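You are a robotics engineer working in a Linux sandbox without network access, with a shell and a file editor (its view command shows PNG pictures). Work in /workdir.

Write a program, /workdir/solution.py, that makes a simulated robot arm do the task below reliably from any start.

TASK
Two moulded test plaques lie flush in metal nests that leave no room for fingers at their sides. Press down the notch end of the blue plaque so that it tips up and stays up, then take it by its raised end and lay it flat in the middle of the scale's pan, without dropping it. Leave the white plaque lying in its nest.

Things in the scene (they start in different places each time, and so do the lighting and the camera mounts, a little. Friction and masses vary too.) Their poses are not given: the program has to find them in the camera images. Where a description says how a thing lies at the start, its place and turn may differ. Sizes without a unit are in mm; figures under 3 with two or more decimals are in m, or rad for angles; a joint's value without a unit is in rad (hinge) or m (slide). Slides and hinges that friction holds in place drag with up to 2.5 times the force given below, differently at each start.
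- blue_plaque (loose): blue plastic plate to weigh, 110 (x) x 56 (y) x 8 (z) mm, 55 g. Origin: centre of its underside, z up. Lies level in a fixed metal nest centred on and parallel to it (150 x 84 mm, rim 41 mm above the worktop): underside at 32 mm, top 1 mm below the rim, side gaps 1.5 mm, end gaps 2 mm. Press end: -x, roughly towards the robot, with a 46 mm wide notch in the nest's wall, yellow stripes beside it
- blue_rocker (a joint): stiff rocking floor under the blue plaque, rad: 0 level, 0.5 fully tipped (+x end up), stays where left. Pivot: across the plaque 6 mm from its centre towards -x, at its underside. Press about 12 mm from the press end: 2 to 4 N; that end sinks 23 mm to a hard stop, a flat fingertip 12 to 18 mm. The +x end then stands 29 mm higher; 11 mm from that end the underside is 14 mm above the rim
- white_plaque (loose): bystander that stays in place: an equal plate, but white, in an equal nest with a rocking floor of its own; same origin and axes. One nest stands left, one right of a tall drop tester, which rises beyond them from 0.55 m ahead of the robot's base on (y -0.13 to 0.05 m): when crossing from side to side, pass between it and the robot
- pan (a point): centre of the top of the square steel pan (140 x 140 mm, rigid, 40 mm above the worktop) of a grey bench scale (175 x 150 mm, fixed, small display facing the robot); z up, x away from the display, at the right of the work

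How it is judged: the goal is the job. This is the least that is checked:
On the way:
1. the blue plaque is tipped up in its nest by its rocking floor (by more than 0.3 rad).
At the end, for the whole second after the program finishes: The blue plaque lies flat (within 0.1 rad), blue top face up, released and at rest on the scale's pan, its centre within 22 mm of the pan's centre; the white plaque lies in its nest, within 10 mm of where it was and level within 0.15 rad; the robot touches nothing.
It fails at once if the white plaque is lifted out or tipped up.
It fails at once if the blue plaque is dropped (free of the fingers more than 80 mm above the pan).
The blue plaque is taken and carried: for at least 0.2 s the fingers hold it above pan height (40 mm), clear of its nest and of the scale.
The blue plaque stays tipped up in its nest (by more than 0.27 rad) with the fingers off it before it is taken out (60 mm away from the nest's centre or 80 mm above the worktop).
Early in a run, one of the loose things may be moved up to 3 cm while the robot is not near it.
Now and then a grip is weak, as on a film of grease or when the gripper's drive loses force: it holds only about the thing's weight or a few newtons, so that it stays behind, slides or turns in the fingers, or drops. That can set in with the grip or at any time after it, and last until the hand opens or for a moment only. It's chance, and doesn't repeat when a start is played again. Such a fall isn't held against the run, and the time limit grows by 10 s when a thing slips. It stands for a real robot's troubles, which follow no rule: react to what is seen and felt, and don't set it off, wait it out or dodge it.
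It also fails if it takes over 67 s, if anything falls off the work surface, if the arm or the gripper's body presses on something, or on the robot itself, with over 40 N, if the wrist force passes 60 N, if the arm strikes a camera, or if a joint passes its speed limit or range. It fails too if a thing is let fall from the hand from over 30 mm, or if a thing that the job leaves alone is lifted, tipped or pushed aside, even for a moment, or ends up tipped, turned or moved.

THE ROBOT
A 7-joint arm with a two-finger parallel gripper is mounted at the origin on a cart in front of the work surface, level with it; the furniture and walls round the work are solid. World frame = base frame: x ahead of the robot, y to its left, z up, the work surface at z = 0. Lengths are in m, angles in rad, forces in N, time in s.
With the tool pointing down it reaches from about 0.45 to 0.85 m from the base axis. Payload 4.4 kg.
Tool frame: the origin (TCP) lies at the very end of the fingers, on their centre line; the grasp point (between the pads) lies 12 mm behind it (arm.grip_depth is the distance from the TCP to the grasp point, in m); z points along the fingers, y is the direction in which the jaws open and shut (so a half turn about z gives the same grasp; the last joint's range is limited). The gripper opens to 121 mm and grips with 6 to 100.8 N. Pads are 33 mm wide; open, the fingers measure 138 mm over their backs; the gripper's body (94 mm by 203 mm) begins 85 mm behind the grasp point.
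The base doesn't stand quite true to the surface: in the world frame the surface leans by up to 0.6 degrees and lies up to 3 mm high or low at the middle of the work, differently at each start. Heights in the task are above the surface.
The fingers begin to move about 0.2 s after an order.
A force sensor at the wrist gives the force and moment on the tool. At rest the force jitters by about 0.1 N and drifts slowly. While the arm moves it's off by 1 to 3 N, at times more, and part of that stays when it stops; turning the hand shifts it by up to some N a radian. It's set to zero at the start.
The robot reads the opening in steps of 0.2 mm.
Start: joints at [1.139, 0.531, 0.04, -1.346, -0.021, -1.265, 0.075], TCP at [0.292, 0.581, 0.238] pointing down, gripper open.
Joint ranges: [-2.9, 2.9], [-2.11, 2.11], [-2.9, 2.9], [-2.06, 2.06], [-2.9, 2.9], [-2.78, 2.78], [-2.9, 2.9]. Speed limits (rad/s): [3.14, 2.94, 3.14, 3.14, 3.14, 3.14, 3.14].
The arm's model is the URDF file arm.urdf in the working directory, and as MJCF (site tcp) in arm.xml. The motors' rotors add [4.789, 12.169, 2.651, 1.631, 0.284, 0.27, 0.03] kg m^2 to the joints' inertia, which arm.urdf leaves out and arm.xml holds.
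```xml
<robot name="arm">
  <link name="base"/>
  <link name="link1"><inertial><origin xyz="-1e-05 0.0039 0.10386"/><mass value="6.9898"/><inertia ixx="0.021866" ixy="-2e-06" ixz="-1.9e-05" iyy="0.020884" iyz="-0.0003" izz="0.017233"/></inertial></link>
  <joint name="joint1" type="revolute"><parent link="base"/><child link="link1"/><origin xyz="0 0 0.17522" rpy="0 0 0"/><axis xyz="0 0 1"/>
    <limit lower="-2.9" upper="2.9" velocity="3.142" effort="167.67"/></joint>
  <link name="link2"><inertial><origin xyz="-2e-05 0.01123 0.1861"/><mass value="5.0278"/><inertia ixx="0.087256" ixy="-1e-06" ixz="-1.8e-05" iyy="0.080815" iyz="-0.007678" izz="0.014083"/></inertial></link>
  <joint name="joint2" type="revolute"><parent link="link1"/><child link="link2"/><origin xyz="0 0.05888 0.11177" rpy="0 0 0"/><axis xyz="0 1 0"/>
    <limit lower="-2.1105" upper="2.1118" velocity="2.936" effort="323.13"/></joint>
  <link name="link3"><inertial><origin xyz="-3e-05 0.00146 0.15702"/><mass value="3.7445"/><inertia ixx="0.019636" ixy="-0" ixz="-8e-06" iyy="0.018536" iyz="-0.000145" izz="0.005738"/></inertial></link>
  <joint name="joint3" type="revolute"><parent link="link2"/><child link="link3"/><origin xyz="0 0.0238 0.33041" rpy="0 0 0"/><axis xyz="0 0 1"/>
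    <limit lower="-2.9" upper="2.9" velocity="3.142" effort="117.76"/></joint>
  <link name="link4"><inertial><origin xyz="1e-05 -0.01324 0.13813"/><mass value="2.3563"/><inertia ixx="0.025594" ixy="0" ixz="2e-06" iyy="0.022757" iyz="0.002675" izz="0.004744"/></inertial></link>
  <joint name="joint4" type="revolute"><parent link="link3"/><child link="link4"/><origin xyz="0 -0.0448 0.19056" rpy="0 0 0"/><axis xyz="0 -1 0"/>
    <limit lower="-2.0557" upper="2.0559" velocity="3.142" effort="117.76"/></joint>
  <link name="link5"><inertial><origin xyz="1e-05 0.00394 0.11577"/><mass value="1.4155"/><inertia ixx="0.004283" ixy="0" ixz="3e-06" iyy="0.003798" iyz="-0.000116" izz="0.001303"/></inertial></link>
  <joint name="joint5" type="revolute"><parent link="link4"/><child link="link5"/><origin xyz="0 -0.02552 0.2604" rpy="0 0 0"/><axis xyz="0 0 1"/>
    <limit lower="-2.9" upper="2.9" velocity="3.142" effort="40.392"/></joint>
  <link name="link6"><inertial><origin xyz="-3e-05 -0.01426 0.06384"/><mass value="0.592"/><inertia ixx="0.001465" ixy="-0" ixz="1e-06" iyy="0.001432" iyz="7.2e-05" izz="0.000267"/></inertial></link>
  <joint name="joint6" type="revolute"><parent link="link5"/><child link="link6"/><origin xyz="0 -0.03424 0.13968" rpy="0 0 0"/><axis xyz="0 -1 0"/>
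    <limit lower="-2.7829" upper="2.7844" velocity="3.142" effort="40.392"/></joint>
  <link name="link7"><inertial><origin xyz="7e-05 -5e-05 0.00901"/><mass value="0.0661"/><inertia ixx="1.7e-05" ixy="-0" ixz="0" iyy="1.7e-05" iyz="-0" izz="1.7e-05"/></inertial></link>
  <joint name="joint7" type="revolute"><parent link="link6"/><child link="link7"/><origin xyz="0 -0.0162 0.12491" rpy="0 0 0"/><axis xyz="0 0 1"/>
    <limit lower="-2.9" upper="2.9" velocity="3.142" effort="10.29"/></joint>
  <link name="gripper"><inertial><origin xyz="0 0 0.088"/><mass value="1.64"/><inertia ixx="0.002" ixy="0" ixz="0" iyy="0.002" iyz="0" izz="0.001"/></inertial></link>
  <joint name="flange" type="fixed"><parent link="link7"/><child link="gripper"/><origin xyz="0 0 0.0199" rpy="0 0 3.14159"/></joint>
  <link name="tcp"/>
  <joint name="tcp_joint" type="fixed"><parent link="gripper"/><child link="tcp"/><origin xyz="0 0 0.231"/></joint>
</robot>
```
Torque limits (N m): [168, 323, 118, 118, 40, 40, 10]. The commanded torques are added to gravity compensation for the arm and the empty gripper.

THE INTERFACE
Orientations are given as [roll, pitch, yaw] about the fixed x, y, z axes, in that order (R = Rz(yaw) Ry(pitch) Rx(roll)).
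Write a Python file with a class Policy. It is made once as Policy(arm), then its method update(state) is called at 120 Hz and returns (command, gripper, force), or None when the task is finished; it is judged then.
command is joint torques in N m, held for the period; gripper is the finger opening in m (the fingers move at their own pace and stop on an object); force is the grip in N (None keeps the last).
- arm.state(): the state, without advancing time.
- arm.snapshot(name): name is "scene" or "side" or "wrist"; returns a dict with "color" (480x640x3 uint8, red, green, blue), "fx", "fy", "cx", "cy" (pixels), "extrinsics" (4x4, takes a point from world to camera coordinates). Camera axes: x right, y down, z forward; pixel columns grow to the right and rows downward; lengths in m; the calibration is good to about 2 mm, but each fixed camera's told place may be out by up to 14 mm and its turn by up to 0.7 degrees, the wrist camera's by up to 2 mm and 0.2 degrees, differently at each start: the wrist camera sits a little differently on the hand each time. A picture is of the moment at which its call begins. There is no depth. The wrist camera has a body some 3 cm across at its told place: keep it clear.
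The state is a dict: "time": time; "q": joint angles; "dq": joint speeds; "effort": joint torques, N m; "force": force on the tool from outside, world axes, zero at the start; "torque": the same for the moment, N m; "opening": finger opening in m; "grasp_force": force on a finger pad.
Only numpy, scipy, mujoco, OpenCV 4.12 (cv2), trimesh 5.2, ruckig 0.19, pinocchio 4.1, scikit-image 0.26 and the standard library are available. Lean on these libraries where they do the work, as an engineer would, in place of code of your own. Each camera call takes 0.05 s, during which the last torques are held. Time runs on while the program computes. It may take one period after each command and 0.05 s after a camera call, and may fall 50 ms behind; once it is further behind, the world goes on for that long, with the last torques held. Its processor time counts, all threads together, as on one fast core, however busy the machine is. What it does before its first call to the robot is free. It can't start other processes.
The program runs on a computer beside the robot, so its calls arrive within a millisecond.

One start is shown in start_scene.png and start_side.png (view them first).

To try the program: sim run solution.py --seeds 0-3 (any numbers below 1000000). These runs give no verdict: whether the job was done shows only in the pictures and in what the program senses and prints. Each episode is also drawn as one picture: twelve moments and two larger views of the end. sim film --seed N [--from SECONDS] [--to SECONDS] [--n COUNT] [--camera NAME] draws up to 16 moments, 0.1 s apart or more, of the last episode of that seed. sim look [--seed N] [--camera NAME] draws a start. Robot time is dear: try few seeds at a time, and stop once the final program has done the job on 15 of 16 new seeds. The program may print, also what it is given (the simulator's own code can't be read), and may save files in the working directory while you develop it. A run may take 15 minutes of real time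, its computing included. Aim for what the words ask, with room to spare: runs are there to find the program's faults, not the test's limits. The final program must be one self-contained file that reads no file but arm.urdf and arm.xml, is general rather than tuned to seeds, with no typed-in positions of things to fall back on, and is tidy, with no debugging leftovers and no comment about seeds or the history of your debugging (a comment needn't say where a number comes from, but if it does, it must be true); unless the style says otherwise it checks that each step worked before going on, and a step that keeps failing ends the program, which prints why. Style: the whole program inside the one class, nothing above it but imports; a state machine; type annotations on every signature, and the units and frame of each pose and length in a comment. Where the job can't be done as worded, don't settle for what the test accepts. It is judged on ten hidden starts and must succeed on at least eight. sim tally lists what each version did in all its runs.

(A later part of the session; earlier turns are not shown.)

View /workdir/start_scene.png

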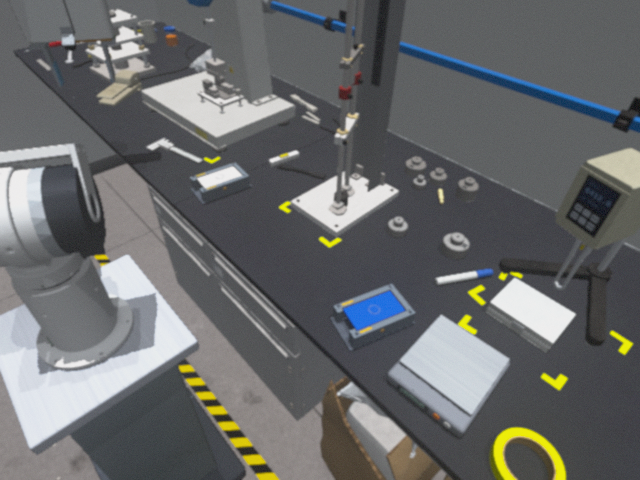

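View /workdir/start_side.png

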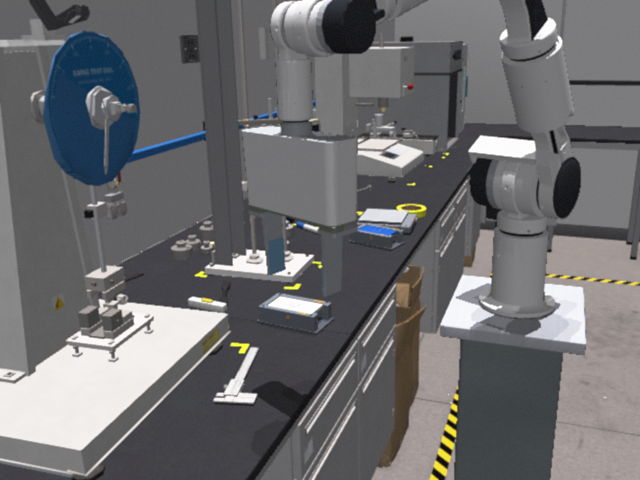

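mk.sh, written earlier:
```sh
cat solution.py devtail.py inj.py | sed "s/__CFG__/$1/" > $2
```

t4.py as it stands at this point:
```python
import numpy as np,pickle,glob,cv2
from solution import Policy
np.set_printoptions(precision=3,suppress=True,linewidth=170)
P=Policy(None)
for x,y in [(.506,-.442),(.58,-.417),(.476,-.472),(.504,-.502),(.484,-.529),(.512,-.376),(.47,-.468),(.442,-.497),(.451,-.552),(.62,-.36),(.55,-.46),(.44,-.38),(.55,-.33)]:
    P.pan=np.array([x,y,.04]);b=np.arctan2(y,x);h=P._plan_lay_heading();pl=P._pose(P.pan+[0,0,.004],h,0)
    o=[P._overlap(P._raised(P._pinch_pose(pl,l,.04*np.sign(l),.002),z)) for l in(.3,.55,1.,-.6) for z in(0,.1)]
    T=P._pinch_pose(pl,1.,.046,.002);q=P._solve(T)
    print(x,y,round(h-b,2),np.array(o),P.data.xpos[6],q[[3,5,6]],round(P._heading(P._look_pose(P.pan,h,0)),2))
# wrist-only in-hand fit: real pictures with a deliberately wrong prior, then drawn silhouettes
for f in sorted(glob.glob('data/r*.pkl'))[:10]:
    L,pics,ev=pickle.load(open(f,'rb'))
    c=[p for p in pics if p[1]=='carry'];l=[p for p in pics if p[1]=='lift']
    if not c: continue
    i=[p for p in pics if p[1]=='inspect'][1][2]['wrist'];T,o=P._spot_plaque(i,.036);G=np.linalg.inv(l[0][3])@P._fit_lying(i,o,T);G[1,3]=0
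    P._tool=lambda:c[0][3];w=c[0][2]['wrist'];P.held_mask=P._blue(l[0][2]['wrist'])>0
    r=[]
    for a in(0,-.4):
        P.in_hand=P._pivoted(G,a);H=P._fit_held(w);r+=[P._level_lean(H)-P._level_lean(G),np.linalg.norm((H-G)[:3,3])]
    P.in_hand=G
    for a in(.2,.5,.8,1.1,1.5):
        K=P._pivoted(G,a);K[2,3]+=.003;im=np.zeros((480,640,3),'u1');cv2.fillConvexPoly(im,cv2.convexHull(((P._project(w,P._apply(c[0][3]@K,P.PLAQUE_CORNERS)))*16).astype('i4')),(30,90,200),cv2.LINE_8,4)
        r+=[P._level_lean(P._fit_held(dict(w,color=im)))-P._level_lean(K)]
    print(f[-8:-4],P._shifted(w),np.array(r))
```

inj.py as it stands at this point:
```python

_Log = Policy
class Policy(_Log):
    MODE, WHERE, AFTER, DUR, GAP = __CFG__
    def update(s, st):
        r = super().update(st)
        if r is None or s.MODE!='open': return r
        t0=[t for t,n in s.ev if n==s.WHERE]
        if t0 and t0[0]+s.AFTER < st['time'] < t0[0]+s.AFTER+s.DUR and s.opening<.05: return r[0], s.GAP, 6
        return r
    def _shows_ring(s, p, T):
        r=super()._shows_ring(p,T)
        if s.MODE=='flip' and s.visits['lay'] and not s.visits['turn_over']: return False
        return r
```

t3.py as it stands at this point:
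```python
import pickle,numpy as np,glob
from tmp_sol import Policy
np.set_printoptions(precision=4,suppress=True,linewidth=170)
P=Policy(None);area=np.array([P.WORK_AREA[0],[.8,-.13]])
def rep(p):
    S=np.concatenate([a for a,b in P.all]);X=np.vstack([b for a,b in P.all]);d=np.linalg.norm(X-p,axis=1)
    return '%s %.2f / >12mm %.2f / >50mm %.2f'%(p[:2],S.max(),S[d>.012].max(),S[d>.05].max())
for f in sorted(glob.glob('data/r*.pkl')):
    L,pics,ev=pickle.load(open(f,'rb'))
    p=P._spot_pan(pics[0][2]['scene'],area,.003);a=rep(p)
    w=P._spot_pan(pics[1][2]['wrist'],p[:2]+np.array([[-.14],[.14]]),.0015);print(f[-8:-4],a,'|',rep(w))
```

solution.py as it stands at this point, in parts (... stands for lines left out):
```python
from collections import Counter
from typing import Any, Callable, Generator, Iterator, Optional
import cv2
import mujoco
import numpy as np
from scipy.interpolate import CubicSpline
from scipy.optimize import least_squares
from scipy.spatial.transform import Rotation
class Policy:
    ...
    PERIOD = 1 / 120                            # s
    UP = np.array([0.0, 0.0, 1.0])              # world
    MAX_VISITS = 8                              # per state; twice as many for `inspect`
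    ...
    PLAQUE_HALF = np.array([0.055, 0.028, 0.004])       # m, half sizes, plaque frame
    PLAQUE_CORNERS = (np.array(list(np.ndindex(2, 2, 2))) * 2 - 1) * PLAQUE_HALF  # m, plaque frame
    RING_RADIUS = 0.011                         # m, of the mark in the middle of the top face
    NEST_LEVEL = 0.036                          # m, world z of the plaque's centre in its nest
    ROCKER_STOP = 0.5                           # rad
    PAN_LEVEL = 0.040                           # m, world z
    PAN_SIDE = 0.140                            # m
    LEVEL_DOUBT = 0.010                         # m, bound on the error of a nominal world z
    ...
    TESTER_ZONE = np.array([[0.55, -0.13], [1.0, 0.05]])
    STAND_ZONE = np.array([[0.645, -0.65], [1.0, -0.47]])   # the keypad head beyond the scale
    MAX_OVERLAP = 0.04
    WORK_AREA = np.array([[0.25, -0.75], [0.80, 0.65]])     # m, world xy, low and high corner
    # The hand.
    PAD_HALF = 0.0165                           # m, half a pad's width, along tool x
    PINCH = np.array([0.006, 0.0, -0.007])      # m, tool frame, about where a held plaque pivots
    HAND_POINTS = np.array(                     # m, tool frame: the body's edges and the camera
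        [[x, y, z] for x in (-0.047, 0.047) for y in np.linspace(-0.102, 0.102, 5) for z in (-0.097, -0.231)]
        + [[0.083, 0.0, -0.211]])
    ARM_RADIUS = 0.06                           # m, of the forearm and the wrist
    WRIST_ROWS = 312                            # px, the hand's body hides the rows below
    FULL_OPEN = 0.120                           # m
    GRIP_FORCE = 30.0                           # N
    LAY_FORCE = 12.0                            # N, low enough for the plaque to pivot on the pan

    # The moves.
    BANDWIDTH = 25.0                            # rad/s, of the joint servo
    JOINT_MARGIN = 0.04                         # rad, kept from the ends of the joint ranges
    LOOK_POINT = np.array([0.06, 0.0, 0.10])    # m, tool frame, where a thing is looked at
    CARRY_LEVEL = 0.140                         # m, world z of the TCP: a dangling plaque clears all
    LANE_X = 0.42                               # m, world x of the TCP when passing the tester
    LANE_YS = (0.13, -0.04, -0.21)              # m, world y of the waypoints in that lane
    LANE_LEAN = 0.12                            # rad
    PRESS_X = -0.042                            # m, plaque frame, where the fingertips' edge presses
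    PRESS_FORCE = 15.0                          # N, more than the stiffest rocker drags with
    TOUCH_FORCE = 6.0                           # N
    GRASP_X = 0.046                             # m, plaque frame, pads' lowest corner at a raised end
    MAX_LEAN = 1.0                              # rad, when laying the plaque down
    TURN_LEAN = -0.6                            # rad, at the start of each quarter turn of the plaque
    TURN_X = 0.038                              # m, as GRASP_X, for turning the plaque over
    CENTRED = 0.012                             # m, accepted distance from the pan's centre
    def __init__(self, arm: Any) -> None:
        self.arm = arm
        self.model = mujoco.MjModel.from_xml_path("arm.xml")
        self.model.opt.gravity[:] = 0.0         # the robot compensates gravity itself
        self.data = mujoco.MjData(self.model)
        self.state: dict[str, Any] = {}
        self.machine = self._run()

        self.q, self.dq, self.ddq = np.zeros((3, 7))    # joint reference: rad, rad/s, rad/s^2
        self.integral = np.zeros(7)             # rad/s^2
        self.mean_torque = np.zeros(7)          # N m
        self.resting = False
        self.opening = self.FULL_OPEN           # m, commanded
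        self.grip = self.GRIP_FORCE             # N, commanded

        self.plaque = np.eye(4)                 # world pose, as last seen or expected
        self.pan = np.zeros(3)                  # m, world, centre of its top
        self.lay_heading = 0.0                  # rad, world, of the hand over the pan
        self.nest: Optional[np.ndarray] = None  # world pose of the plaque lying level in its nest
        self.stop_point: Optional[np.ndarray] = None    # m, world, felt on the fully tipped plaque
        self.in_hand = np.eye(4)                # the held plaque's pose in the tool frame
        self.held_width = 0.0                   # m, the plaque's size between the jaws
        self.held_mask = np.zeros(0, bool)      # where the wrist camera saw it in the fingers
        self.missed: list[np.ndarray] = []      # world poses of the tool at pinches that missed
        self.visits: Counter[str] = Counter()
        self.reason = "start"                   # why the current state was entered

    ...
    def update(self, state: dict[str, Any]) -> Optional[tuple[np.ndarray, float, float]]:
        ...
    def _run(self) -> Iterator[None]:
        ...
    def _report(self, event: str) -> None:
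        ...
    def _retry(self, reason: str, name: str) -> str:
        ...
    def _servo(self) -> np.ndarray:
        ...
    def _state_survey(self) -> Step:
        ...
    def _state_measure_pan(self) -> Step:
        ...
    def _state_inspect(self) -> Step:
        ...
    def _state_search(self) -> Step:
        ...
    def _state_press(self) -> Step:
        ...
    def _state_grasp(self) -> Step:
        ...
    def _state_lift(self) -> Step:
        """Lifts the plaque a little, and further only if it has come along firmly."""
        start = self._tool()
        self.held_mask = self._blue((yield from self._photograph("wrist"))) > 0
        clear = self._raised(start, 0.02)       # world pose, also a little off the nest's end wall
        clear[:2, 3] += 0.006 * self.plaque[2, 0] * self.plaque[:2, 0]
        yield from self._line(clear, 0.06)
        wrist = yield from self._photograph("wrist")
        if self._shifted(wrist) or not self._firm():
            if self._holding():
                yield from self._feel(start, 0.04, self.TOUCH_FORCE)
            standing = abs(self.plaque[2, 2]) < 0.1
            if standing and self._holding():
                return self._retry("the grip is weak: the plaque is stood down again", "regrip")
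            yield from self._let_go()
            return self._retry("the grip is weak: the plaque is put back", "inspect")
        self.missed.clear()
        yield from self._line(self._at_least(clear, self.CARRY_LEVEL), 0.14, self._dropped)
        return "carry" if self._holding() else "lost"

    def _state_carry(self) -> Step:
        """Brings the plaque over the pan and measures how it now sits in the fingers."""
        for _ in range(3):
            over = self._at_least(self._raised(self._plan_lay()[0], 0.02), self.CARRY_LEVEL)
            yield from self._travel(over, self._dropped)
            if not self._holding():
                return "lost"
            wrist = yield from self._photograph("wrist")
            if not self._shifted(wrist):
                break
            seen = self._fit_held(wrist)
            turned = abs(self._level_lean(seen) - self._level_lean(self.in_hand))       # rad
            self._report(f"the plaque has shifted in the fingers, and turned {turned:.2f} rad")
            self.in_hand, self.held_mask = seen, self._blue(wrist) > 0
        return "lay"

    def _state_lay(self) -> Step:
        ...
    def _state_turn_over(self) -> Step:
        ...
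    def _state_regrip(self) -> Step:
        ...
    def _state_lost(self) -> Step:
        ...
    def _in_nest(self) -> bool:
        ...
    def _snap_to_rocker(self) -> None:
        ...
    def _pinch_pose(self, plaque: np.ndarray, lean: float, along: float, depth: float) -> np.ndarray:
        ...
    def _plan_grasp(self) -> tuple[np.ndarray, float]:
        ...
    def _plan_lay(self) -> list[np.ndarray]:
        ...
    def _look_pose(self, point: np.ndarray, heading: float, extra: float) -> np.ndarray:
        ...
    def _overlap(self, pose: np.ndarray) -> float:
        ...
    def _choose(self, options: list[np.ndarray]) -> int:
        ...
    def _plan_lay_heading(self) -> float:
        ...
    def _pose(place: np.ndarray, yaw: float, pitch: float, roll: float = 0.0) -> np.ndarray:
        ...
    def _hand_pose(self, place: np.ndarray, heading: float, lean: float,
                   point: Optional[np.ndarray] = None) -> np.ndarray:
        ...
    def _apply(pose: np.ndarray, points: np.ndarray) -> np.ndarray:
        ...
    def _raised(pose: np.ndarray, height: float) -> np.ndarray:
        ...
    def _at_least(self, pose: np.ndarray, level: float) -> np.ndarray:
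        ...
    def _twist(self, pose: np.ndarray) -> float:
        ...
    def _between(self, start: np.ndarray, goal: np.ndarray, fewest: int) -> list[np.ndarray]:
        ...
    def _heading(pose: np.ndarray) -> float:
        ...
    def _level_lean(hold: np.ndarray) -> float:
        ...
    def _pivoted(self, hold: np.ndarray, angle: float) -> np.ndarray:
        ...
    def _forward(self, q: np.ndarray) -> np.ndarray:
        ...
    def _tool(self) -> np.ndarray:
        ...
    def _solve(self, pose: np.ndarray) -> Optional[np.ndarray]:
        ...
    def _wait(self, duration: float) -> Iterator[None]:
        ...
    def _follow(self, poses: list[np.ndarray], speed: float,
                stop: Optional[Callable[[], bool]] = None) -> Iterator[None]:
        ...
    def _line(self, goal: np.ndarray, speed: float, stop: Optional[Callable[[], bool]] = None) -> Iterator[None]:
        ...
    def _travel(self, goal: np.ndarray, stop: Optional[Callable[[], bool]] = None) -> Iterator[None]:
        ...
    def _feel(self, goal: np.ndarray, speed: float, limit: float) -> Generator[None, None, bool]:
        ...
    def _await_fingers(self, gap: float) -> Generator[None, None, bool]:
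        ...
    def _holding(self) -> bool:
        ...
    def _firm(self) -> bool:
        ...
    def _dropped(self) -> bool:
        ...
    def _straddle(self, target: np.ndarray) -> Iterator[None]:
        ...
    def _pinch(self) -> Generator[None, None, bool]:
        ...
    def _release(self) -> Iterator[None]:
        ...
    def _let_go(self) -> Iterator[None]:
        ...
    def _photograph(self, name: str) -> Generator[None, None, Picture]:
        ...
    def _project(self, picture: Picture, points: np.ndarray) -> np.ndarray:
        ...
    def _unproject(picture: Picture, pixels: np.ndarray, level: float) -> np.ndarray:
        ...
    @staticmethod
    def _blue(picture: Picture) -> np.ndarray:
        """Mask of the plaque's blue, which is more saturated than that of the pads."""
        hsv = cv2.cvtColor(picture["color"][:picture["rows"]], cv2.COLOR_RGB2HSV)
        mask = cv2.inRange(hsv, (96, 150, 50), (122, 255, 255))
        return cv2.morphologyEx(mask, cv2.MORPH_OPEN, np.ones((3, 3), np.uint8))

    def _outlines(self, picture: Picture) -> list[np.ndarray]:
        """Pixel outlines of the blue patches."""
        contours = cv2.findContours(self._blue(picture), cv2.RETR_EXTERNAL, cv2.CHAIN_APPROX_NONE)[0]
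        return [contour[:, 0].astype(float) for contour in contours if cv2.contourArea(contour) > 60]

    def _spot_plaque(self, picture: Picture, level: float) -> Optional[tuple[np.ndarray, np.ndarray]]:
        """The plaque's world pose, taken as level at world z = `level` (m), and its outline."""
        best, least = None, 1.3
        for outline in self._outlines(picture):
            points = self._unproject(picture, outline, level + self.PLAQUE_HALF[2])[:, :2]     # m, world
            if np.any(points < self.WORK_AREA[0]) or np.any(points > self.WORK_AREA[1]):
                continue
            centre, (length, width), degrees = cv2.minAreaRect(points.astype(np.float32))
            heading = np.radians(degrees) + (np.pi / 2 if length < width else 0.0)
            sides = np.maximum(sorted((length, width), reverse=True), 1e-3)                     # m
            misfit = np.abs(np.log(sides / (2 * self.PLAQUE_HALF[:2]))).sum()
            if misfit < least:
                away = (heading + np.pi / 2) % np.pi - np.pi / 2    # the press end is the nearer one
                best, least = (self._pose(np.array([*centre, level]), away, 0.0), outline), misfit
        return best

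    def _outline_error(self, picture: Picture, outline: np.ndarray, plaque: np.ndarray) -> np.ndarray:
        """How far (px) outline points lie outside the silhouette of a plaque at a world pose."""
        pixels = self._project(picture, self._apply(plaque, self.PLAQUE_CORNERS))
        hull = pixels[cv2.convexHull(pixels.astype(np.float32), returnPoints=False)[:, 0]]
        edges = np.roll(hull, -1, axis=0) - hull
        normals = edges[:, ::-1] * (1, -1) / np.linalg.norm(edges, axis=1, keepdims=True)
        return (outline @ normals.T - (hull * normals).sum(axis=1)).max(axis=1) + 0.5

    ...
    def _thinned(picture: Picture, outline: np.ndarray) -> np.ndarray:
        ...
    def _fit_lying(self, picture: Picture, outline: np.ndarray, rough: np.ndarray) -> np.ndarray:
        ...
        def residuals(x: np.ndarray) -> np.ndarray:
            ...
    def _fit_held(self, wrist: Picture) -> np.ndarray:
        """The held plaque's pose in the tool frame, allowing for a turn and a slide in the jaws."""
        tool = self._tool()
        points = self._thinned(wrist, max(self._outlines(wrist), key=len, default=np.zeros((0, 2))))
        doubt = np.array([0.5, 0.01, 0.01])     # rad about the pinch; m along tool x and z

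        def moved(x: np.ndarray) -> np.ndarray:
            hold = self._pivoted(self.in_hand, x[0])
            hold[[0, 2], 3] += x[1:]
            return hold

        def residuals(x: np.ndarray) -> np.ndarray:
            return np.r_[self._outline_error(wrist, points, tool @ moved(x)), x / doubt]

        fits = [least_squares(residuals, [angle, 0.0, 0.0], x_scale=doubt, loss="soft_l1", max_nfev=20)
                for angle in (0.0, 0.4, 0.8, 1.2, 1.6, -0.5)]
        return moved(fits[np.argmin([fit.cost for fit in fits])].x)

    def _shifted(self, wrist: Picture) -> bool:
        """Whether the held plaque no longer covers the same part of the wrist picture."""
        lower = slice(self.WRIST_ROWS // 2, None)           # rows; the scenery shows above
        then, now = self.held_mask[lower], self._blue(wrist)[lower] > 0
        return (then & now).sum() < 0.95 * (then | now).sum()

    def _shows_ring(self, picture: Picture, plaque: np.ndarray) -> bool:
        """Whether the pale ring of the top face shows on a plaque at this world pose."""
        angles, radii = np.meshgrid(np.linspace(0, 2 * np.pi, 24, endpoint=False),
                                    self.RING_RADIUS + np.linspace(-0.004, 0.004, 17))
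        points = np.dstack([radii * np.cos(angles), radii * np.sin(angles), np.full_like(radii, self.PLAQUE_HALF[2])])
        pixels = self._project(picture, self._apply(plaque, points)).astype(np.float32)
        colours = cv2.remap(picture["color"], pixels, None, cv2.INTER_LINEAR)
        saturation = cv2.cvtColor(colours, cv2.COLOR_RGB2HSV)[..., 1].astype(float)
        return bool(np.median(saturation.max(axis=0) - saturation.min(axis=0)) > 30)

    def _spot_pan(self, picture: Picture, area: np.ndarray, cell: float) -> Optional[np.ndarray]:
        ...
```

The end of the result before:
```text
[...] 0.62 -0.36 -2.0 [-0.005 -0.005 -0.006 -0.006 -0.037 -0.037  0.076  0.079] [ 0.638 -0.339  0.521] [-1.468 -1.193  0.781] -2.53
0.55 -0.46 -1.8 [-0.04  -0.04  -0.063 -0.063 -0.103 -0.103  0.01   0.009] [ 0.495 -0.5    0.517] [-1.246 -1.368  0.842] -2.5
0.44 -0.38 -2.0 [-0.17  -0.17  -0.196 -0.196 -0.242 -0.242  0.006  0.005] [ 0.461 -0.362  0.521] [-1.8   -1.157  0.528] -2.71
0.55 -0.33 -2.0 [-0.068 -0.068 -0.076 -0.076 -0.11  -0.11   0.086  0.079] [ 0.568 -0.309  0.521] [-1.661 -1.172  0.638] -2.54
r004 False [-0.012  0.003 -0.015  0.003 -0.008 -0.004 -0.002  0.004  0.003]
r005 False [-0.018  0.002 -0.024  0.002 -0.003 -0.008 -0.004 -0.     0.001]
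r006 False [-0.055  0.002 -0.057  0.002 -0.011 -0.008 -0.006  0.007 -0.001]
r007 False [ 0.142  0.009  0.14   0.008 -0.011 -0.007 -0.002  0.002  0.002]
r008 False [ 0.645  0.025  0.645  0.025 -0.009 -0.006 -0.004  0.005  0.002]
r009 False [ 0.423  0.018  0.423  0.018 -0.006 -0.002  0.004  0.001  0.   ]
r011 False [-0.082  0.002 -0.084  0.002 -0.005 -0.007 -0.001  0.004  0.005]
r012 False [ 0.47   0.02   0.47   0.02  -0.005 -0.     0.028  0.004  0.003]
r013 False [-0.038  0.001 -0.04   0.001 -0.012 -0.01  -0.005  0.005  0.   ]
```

```bash
cd /workdir; python - <<'E'
import numpy as np,pickle,cv2
from solution import Policy
P=Policy(None);o=[]
for f in('r007','r008','r009','r012'):
    L,pics,ev=pickle.load(open(f'data/{f}.pkl','rb'));w=[p for p in pics if p[1]=='carry'][0][2]['wrist']
    im=w['color'][...,::-1].copy()
    for c in P._outlines(w):
        c=c.astype(int);im[c[:,1],c[:,0]]=(0,0,255)
    o.append(cv2.resize(im[225:325,245:405],None,fx=5,fy=5,interpolation=0))
cv2.imwrite('m.png',np.vstack([np.hstack(o[:2]),np.hstack(o[2:])]))
E
```

View /workdir/m.png

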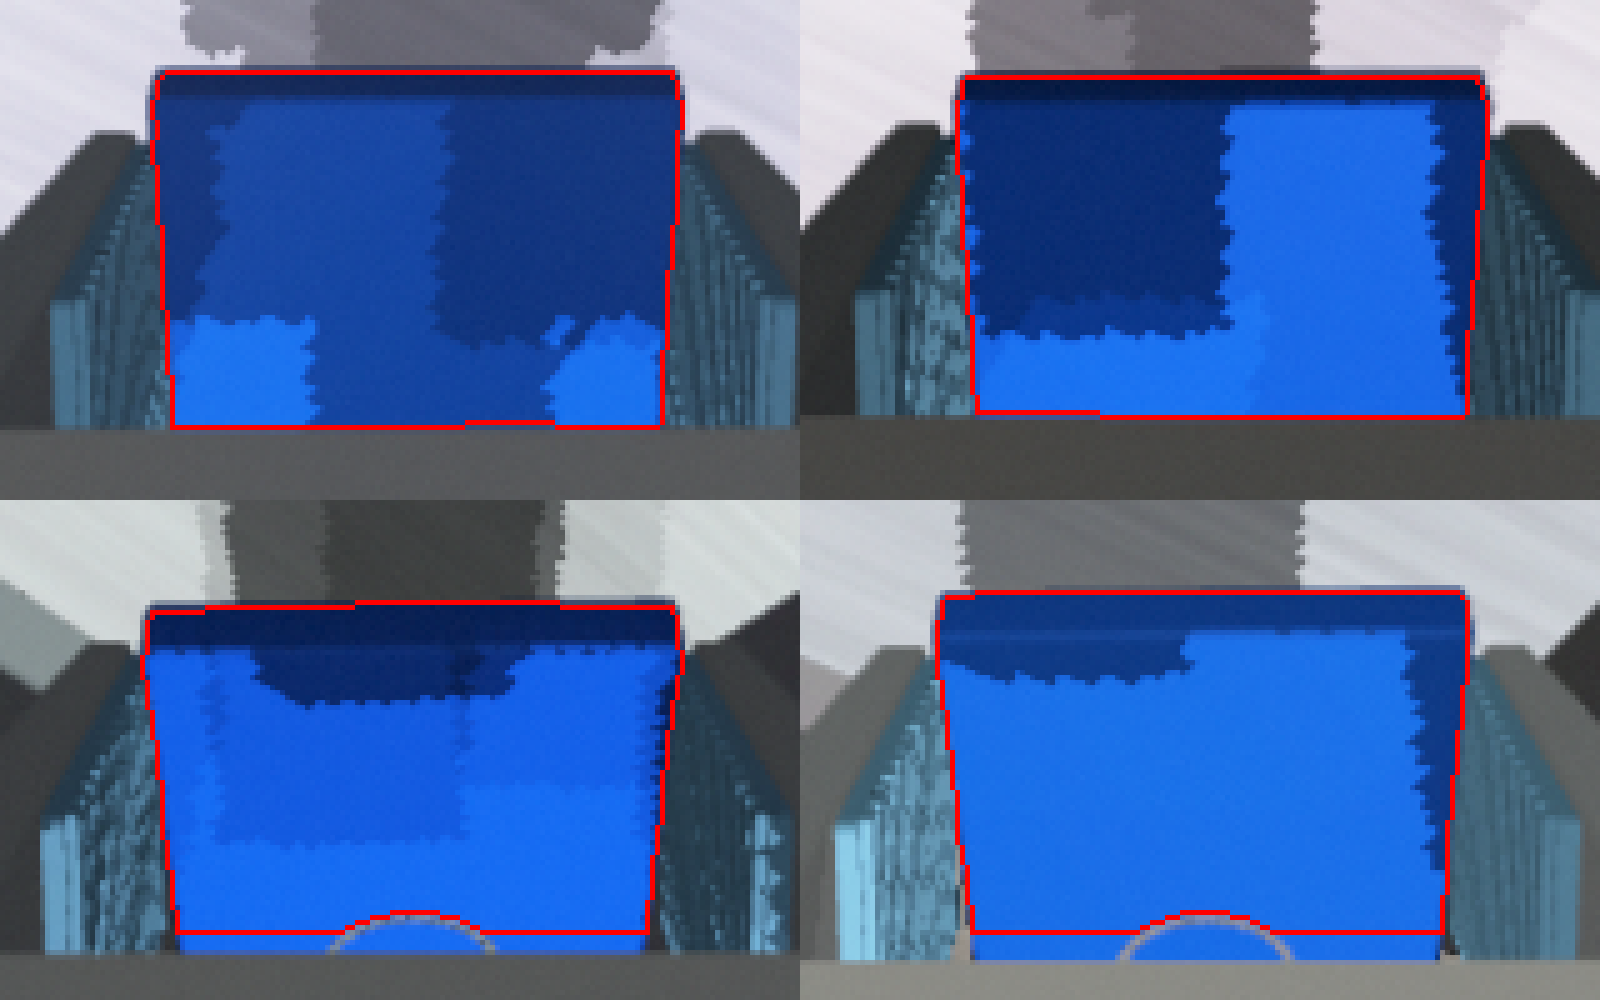

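```bash
cd /workdir; python - <<'E'
s=open('/workdir/solution.py').read()
def rep(a,b):
    global s
    assert s.count(a)==1,(s.count(a),a)
    s=s.replace(a,b)
def between(a,b,new):
    global s
    i=s.index(a);j=s.index(b,i);s=s[:i]+new+s[j:]
rep("WRIST_ROWS = 312                            # px, the hand's body hides the rows below","WRIST_ROWS = 298                            # px, the hand's body may hide the rows below")
between("    def _outlines","    def _spot_plaque",'''    def _outlines(self, picture: Picture) -> list[np.ndarray]:
        """Convex pixel outlines of the blue patches."""
        mask = self._blue(picture)
        for contour in cv2.findContours(mask, cv2.RETR_EXTERNAL, cv2.CHAIN_APPROX_SIMPLE)[0]:
            cv2.fillConvexPoly(mask, cv2.convexHull(contour), 255)
        contours = cv2.findContours(mask, cv2.RETR_EXTERNAL, cv2.CHAIN_APPROX_NONE)[0]
        return [contour[:, 0].astype(float) for contour in contours if cv2.contourArea(contour) > 60]

''')
rep("(hull * normals).sum(axis=1)).max(axis=1) + 0.5","(hull * normals).sum(axis=1)).max(axis=1) + 0.3")
open('/workdir/solution.py','w').write(s)
t=open('t4.py').read().replace("    c=[p for","    for p in pics:\n        if 'wrist' in p[2]: p[2]['wrist']['rows']=298\n    c=[p for").replace("[:10]","[:13]")
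t=t.replace("    print(f[-8","    F=P._fit_lying(i,o,T);r+=[F[2,3],np.arcsin(F[2,0])]\n    print(f[-8")
open('t4.py','w').write(t)
E
sed -i 's/\[156:\]/[149:]/g' devtail.py; python t4.py | tail -12
```

```text
r004 False [-0.07   0.003 -0.081  0.003 -0.009 -0.02  -0.01   0.003 -0.007  0.035  0.529]
r005 False [-0.048  0.002 -0.059  0.002 -0.014 -0.023 -0.003  0.002 -0.011  0.035  0.536]
r006 False [-0.06   0.002 -0.065  0.002 -0.031 -0.012 -0.001  0.003 -0.003  0.041  0.512]
r007 False [-0.089  0.002 -0.136  0.002 -0.05  -0.019 -0.001  0.004 -0.005  0.039  0.514]
r008 False [-0.054  0.002 -0.061  0.002 -0.035 -0.025 -0.002  0.002 -0.006  0.039  0.514]
r009 False [ 0.028  0.006 -0.043  0.005 -0.033 -0.013  0.007  0.004 -0.008  0.04   0.517]
r011 False [-0.072  0.003 -0.077  0.003 -0.037 -0.024 -0.005  0.004 -0.006  0.035  0.514]
r012 False [ 0.397  0.017  0.397  0.017 -0.02  -0.015 -0.038  0.002 -0.005  0.037  0.514]
r013 False [-0.065  0.002 -0.07   0.002 -0.032 -0.021 -0.004  0.002 -0.007  0.034  0.527]
r014 False [ 0.018  0.006  0.005  0.006 -0.024 -0.017  0.001 -0.001 -0.006  0.036  0.523]
r015 True [-0.191  0.031 -0.192  0.031 -0.041 -0.019 -0.006  0.005 -0.003  0.035  0.514]
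r016 True [-0.119  0.031 -0.119  0.031 -0.029 -0.021 -0.005  0.002 -0.006  0.035  0.537]
```

```bash
cd /workdir; python - <<'E'
s=open('/workdir/solution.py').read()
def rep(a,b):
    global s
    assert s.count(a)==1,(s.count(a),a)
    s=s.replace(a,b)
rep(".max(axis=1) + 0.3",".max(axis=1)")
rep("doubt = np.array([0.5, 0.01, 0.01])     # rad about the pinch; m along tool x and z","doubt = np.array([0.5, 0.005, 0.005, 0.005])        # rad about the pinch; m, tool frame")
rep("hold[[0, 2], 3] += x[1:]","hold[:3, 3] += x[1:]")
rep("[angle, 0.0, 0.0], x_scale","[angle, 0.0, 0.0, 0.0], x_scale")
open('/workdir/solution.py','w').write(s)
E
python t4.py | tail -12
sh mk.sh "'flip',0,0,0,0" inj_flip.py; sim run inj_flip.py --seeds 10
```

```text
r004 False [-0.042  0.002 -0.047  0.002 -0.028 -0.018 -0.001  0.002 -0.005  0.033  0.526]
r005 False [-0.054  0.002 -0.059  0.002 -0.009 -0.011  0.    -0.004 -0.004  0.033  0.533]
r006 False [-0.058  0.002 -0.062  0.002 -0.019 -0.014  0.    -0.003 -0.005  0.039  0.508]
r007 False [-0.066  0.001 -0.071  0.002 -0.035 -0.02  -0.    -0.001 -0.004  0.037  0.511]
r008 False [-0.037  0.001 -0.041  0.001 -0.032 -0.015 -0.001  0.002 -0.005  0.036  0.511]
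r009 False [-0.066  0.003 -0.069  0.003 -0.007 -0.011  0.002  0.    -0.004  0.038  0.514]
r011 False [-0.055  0.003 -0.067  0.003 -0.017 -0.011 -0.003  0.001 -0.     0.033  0.511]
r012 False [-0.059  0.003 -0.062  0.003 -0.015 -0.001 -0.023 -0.004 -0.006  0.035  0.511]
r013 False [-0.043  0.002 -0.055  0.002 -0.027 -0.017 -0.002  0.002 -0.005  0.032  0.524]
r014 False [-0.07   0.003 -0.074  0.003 -0.033 -0.005 -0.037  0.003 -0.008  0.034  0.52 ]
r015 True [-0.185  0.032 -0.186  0.032 -0.012 -0.017 -0.003  0.001 -0.003  0.033  0.51 ]
r016 True [-0.118  0.032 -0.118  0.032 -0.018 -0.003  0.     0.002 -0.008  0.033  0.534]
seed 10: ran (49.85 s, 0.11 s of it while the program computed)
  peaks (forces smoothed over 0.04 s; joint_speed as a share of its limit): {'wrist_N': 12.91, 'joint_speed': 0.48}
  printed:
       fit 6.0 [ 0.4237 -0.2337  0.0351] [-0.488 -0.01   0.002] True
       feel press True 10.2 mm above goal
       fit 9.4 [ 0.4174 -0.2304  0.0348] [-0.488 -0.516  0.   ] True
       snap mm [-0.4  0.2  0.9]
       feel grasp False -0.3 mm above goal
       iou 0.995
       iou 0.989
       feel lay True 9.9 mm above goal
       fit 18.0 [ 0.4515 -0.555   0.0395] [ 0.764 -0.001 -0.024] False
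    18.0 s: the plaque lies face down
       feel turn_over True 12.2 mm above goal
       feel turn_over True 17.4 mm above goal
       iou 0.997
       iou 0.898
       held lean 0.970 -> 1.011 [ 1.  -2.2 13.6]
    28.9 s: the plaque has shifted in the fingers, and turned 0.04 rad
       iou 0.965
       feel lay True 9.8 mm above goal
       fit 33.2 [ 0.4486 -0.5552  0.0391] [0.744 0.01  0.034] False
    33.2 s: the plaque lies face down
       feel turn_over True 12.7 mm above goal
       feel turn_over True 17.5 mm above goal
       iou 0.995
       iou 0.929
       held lean 0.970 -> 1.029 [ 3.8 -2.  10.8]
    44.2 s: the plaque has shifted in the fingers, and turned 0.06 rad
       iou 0.952
       feel lay True 9.3 mm above goal
       fit 48.5 [ 0.4476 -0.5555  0.0387] [ 0.764 -0.025 -0.014] True
    Done at 48.5 s: the plaque lies 5 mm from the pan's centre
       r017.pkl survey@0.0 measure_pan@0.1 inspect@4.5 press@6.0 inspect@8.9 grasp@9.4 lift@11.8 carry@13.2 lay@14.7 inspect@17.3 turn_over@18.0 regrip@23.5 lift@26.2 carry@27.0 lay@29.2 inspect@32.2 turn_over@33.2 regrip@38.8 lift@41.4 carry@42.2 lay@44.5 inspect@47.4
seed 10 drawn, picture: /workdir/pics/film_19_10.png
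1 run
```

```bash
cd /workdir; python - <<'E'
import numpy as np,pickle,cv2
from solution import Policy
P=Policy(None);o=[]
L,pics,ev=pickle.load(open(f'data/r017.pkl','rb'))
for p in pics:
    if p[0]>25 and p[1] in('lift','carry'):
        w=p[2]['wrist'];im=w['color'][...,::-1].copy()
        for c in P._outlines(w):
            c=c.astype(int);im[c[:,1],c[:,0]]=(0,0,255)
        o.append(cv2.resize(im[200:325,245:405],None,fx=3,fy=3,interpolation=0))
cv2.imwrite('m.png',np.vstack([np.hstack(o[:4]),np.hstack(o[4:8])]))
E
```

View /workdir/m.png

View /workdir/pics/film_19_10.png

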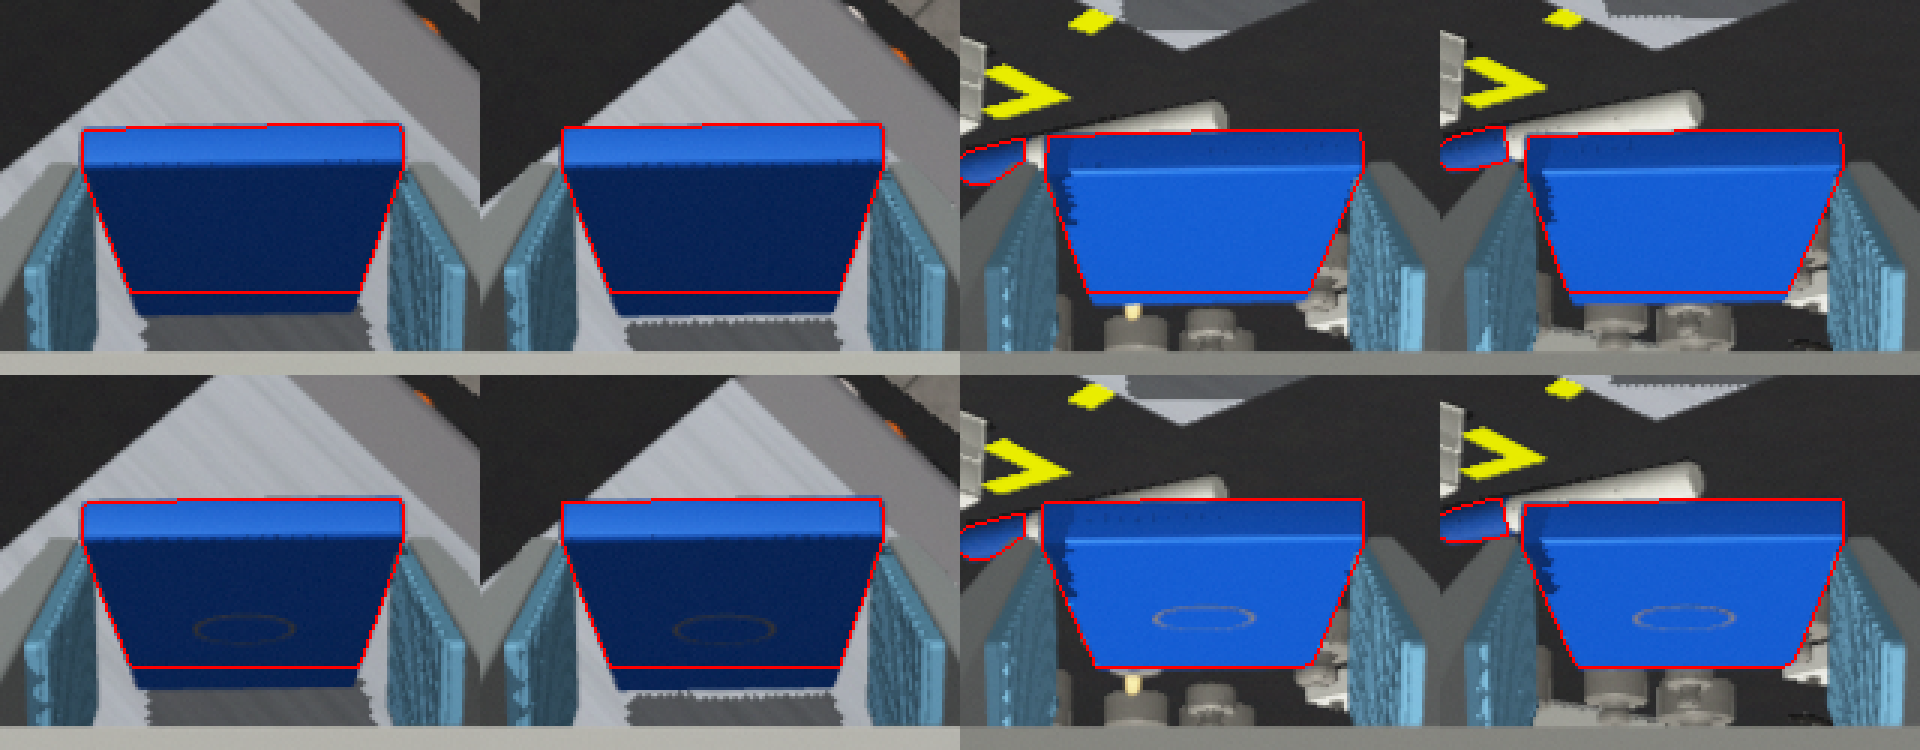

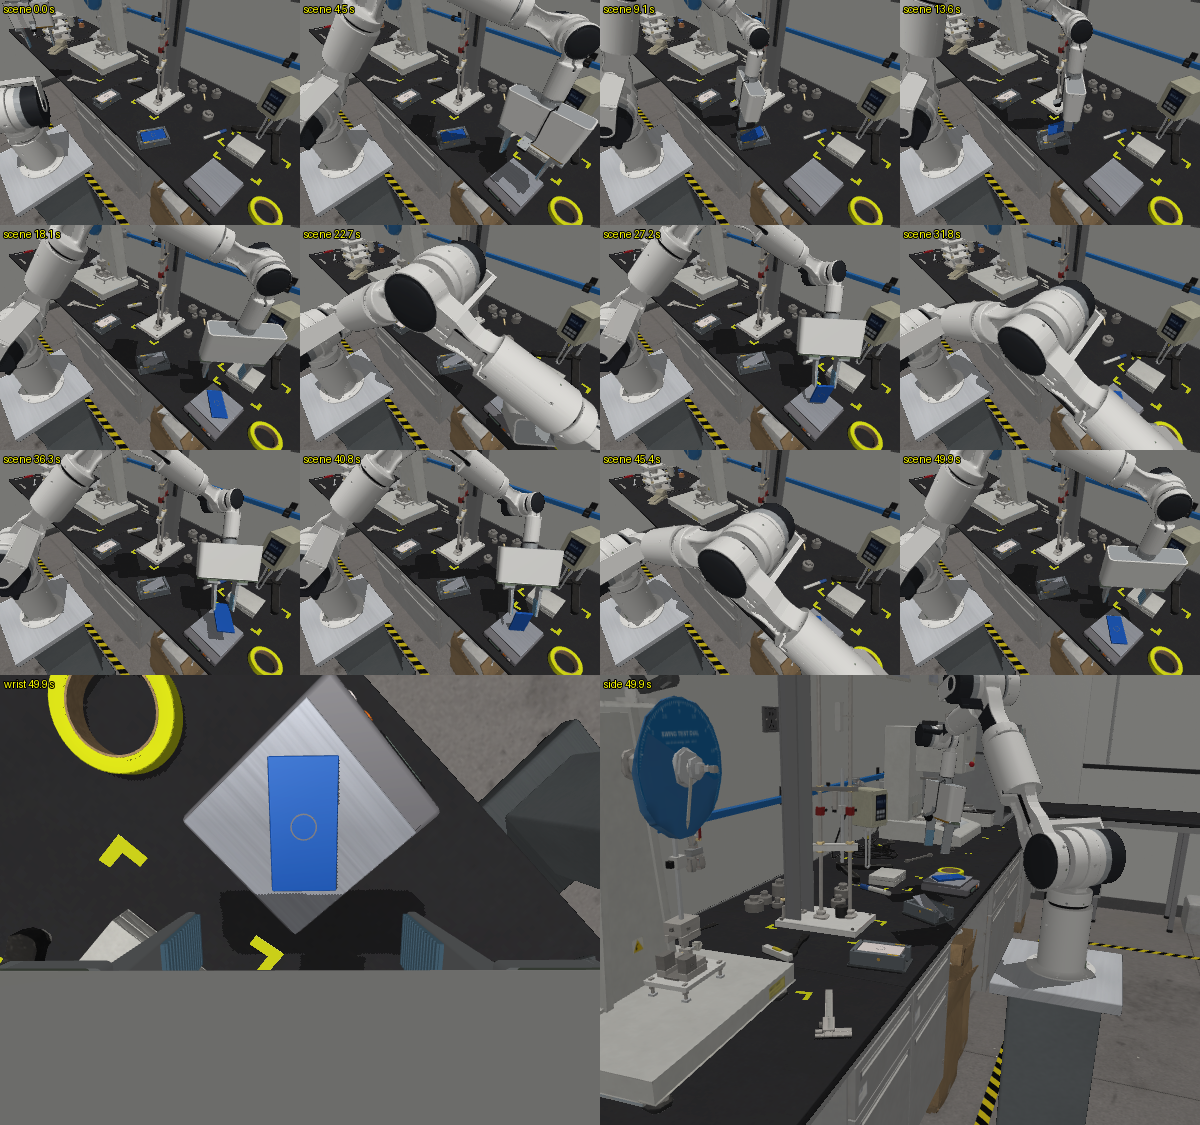

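```bash
cd /workdir; python - <<'E'
s=open('/workdir/solution.py').read()
def rep(a,b):
    global s
    assert s.count(a)==1,(s.count(a),a)
    s=s.replace(a,b)
def between(a,b,new):
    global s
    i=s.index(a);j=s.index(b,i);s=s[:i]+new+s[j:]
between("    def _shifted","    def _shows_ring",'''    def _held_outline(self, wrist: Picture) -> np.ndarray:
        """The held plaque's outline: nothing else that is blue looks as large."""
        return max(self._outlines(wrist), key=len, default=np.zeros((1, 2)))

    def _held_patch(self, wrist: Picture) -> np.ndarray:
        """Mask of the held plaque."""
        blank = np.zeros(wrist["color"].shape[:2], np.uint8)
        return cv2.fillPoly(blank, [self._held_outline(wrist).astype(np.int32)], 1) > 0

    def _shifted(self, wrist: Picture) -> bool:
        """Whether the held plaque no longer covers the same part of the wrist picture."""
        now = self._held_patch(wrist)
        return (self.held_patch & now).sum() < 0.94 * (self.held_patch | now).sum()

''')
rep("max(self._outlines(wrist), key=len, default=np.zeros((0, 2)))","self._held_outline(wrist)")
rep('''self.held_mask = self._blue((yield from self._photograph("wrist"))) > 0''','''self.held_patch = self._held_patch((yield from self._photograph("wrist")))''')
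rep("self.in_hand, self.held_mask = seen, self._blue(wrist) > 0","self.in_hand, self.held_patch = seen, self._held_patch(wrist)")
rep("self.held_mask = np.zeros(0, bool)      #","self.held_patch = np.zeros(0, bool)     #")
open('/workdir/solution.py','w').write(s)
d=open('devtail.py').read().replace("s.held_mask[149:],s._blue(b)[149:]>0","s.held_patch,s._held_patch(b)")
open('devtail.py','w').write(d)
d=open('inj.py').read().replace("s.MODE=='flip'","s.MODE in('flip','hang')").replace("        return r\n","        return r\n",1)
d+='''    def _pinch_pose(s,T,lean,along,depth):
        if s.MODE=='hang' and s.ev[-1][1]=='regrip': return super()._pinch_pose(T,1.55,.033,.012)
        return super()._pinch_pose(T,lean,along,depth)
    def _state_carry(s):
        if s.MODE=='hang' and s.visits['regrip'] and s.visits['carry']==2:
            print('   true lean',s._level_lean(s.in_hand),s.in_hand[:3,3]); s.in_hand=s._pivoted(s.in_hand,-1.15); s.held_patch=np.roll(s.held_patch,30,0)
        return (yield from super()._state_carry())
    def _state_turn_over(s):
        if s.MODE=='hang' and s.visits['turn_over']>1: return None
        return (yield from super()._state_turn_over())
'''
open('inj.py','w').write(d)
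E
python - <<'E'
import numpy as np,pickle,glob,cv2
from solution import Policy
P=Policy(None)
for f in sorted(glob.glob('data/r*.pkl')):
    L,pics,ev=pickle.load(open(f,'rb'));r=[]
    for p in pics:
        if p[1]=='inspect':
            w=p[2]['wrist'];w['rows']=298;x=P._spot_plaque(w,.036)
            if x is None: continue
            m=cv2.erode(cv2.fillPoly(np.zeros((480,640),'u1'),[x[1].astype('i4')],1),np.ones((7,7)))>0
            S=cv2.cvtColor(w['color'],cv2.COLOR_RGB2HSV)[m];r.append(tuple(int(np.percentile(S[:,k],8)) for k in range(3)))
    print(f[-8:-4],r[:5])
E
sh mk.sh "'hang',0,0,0,0" inj_flip.py; sim run inj_flip.py --seeds 6
sh mk.sh "'open','lift',0.0,0.6,0.0565" inj_drop.py; sim run inj_drop.py --seeds 13
sh mk.sh "'open','carry',0.3,0.9,0.0561" inj_drop.py; sim run inj_drop.py --seeds 2
```

```text
r004 [(109, 209, 105), (110, 227, 91), (105, 183, 149)]
r005 [(104, 168, 103), (109, 213, 96), (109, 208, 95)]
r006 [(105, 193, 244), (109, 231, 220), (106, 195, 239)]
r007 [(102, 191, 190), (108, 220, 134), (105, 195, 166)]
r008 [(103, 184, 154), (108, 225, 126), (106, 198, 143)]
r009 [(101, 184, 140), (105, 220, 131), (105, 200, 119)]
r010 []
r011 [(103, 169, 247), (109, 206, 225), (108, 176, 221)]
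r012 [(105, 183, 134), (107, 220, 148), (105, 190, 146)]
r013 [(104, 209, 254), (106, 219, 244), (108, 221, 241)]
r014 [(109, 215, 110), (110, 220, 93), (109, 211, 144), (109, 215, 91), (109, 215, 61)]
r015 [(103, 169, 247), (109, 206, 225), (109, 210, 214), (105, 185, 244), (108, 177, 220)]
r016 [(104, 168, 103), (109, 213, 96), (109, 212, 142), (109, 210, 95), (109, 208, 95)]
r017 [(105, 183, 134), (107, 220, 150), (106, 186, 233), (106, 187, 234), (106, 186, 233)]
seed 6: ran (32.92 s)
  peaks (forces smoothed over 0.04 s; joint_speed as a share of its limit): {'wrist_N': 12.92, 'joint_speed': 0.49}
  printed:
       fit 5.2 [ 0.428  -0.2537  0.0396] [-0.211 -0.017  0.051] True
       feel press True 7.1 mm above goal
       fit 8.8 [ 0.4209 -0.2523  0.0385] [-0.211 -0.512  0.001] True
       snap mm [ 0.4 -0.1 -0.8]
       feel grasp False -0.3 mm above goal
       iou 0.999
       iou 0.997
       feel lay True 11.6 mm above goal
       fit 17.6 [ 0.4759 -0.4726  0.0425] [ 0.863 -0.018  0.021] False
    17.6 s: the plaque lies face down
       feel turn_over True 10.8 mm above goal
       feel turn_over True 17.1 mm above goal
       iou 0.999
       true lean 1.54930354652063 [-0.00032517  0.          0.03268477]
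       iou 0.249
       held lean 0.399 -> 1.545 [35.  -0.1 32. ]
    26.6 s: the plaque has shifted in the fingers, and turned 1.15 rad
       iou 0.973
       feel lay True 11.7 mm above goal
       fit 31.6 [ 0.4745 -0.4734  0.0424] [ 0.859 -0.016  0.002] False
    31.6 s: the plaque lies face down
       r018.pkl survey@0.0 measure_pan@0.1 inspect@4.1 press@5.2 inspect@8.3 grasp@8.8 lift@11.2 carry@12.6 lay@14.4 inspect@16.9 turn_over@17.6 regrip@23.1 lift@25.0 carry@25.9 lay@27.3 inspect@30.4 turn_over@31.6
seed 6 drawn, picture: /workdir/pics/film_20_6.png
1 run
seed 13: ran (28.21 s)
  peaks (forces smoothed over 0.04 s; joint_speed as a share of its limit): {'wrist_N': 12.9, 'joint_speed': 0.61}
  printed:
       fit 7.1 [0.4332 0.2883 0.037 ] [-0.047 -0.022 -0.039] True
       feel press True 9.1 mm above goal
       fit 10.6 [0.4259 0.2888 0.0357] [-0.045 -0.511 -0.005] True
       snap mm [-0.3  0.   0.6]
       feel grasp False -0.3 mm above goal
       iou 0.903
       feel lift True 12.0 mm above goal
    15.1 s: the grip is weak: the plaque is put back
       fit 15.7 [0.4267 0.2887 0.0367] [-0.044 -0.495 -0.009] True
       snap mm [-0.1  0.   0.2]
       feel grasp False -0.3 mm above goal
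       iou 0.999
       iou 0.989
       feel lay True 8.8 mm above goal
       fit 26.9 [ 0.5182 -0.4664  0.0377] [ 0.703  0.005 -0.001] True
    Done at 26.9 s: the plaque lies 0 mm from the pan's centre
       r019.pkl survey@0.0 measure_pan@0.1 inspect@4.1 press@7.1 inspect@10.1 grasp@10.6 lift@13.0 inspect@15.1 grasp@15.7 lift@18.1 carry@19.5 lay@23.5 inspect@26.1
       weak force [13.  25.5] 21 5.99
seed 13 drawn, picture: /workdir/pics/film_21_13.png
1 run
seed 2: ran (46.62 s)
  peaks (forces smoothed over 0.04 s; joint_speed as a share of its limit): {'wrist_N': 12.61, 'joint_speed': 0.48}
  printed:
       fit 5.0 [ 0.5108 -0.2412  0.0337] [-0.231 -0.034  0.021] True
       feel press True 8.2 mm above goal
       fit 8.5 [ 0.5037 -0.2398  0.0333] [-0.232 -0.517 -0.005] True
       snap mm [ 0.4 -0.1 -0.7]
       feel grasp False -0.3 mm above goal
       iou 0.950
    14.7 s: the plaque slipped out of the fingers
    17.2 s: the blue plaque is off the middle of the view
       fit 17.8 [ 0.478  -0.3342  0.0008] [-0.122 -0.023 -0.005] True
    17.8 s: the plaque lies 111 mm from the pan's centre
       feel grasp True 48.5 mm above goal
    21.4 s: the grip did not take
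       fit 21.8 [ 0.4777 -0.3342  0.0009] [-0.123 -0.041  0.007] True
    21.8 s: the plaque lies 111 mm from the pan's centre
       feel grasp True 48.4 mm above goal
    25.4 s: the grip did not take
       fit 26.0 [ 0.478  -0.3342  0.0008] [-0.121 -0.046 -0.005] True
    26.0 s: the plaque lies 111 mm from the pan's centre
       feel grasp True 48.5 mm above goal
    29.4 s: the grip did not take
       fit 29.7 [ 4.778e-01 -3.343e-01  2.000e-04] [-0.122 -0.023  0.004] True
    29.7 s: the plaque lies 111 mm from the pan's centre
       feel grasp True 9.5 mm above goal
       iou 1.000
       iou 0.992
       feel lay True 4.6 mm above goal
       fit 45.3 [ 0.5056 -0.4416  0.0364] [-1.049  0.007  0.039] True
    Done at 45.3 s: the plaque lies 1 mm from the pan's centre
       r020.pkl survey@0.0 measure_pan@0.1 inspect@4.0 press@5.0 inspect@8.0 grasp@8.5 lift@11.0 carry@12.3 lost@14.1 inspect@14.7 inspect@17.2 grasp@17.8 inspect@21.4 grasp@21.8 inspect@25.4 grasp@26.0 inspect@29.4 grasp@29.7 lift@35.3 carry@36.9 lay@41.8 inspect@44.8
       weak force [11.1 13.1] 70 5.99
seed 2 drawn, picture: /workdir/pics/film_22_2.png
1 run
```

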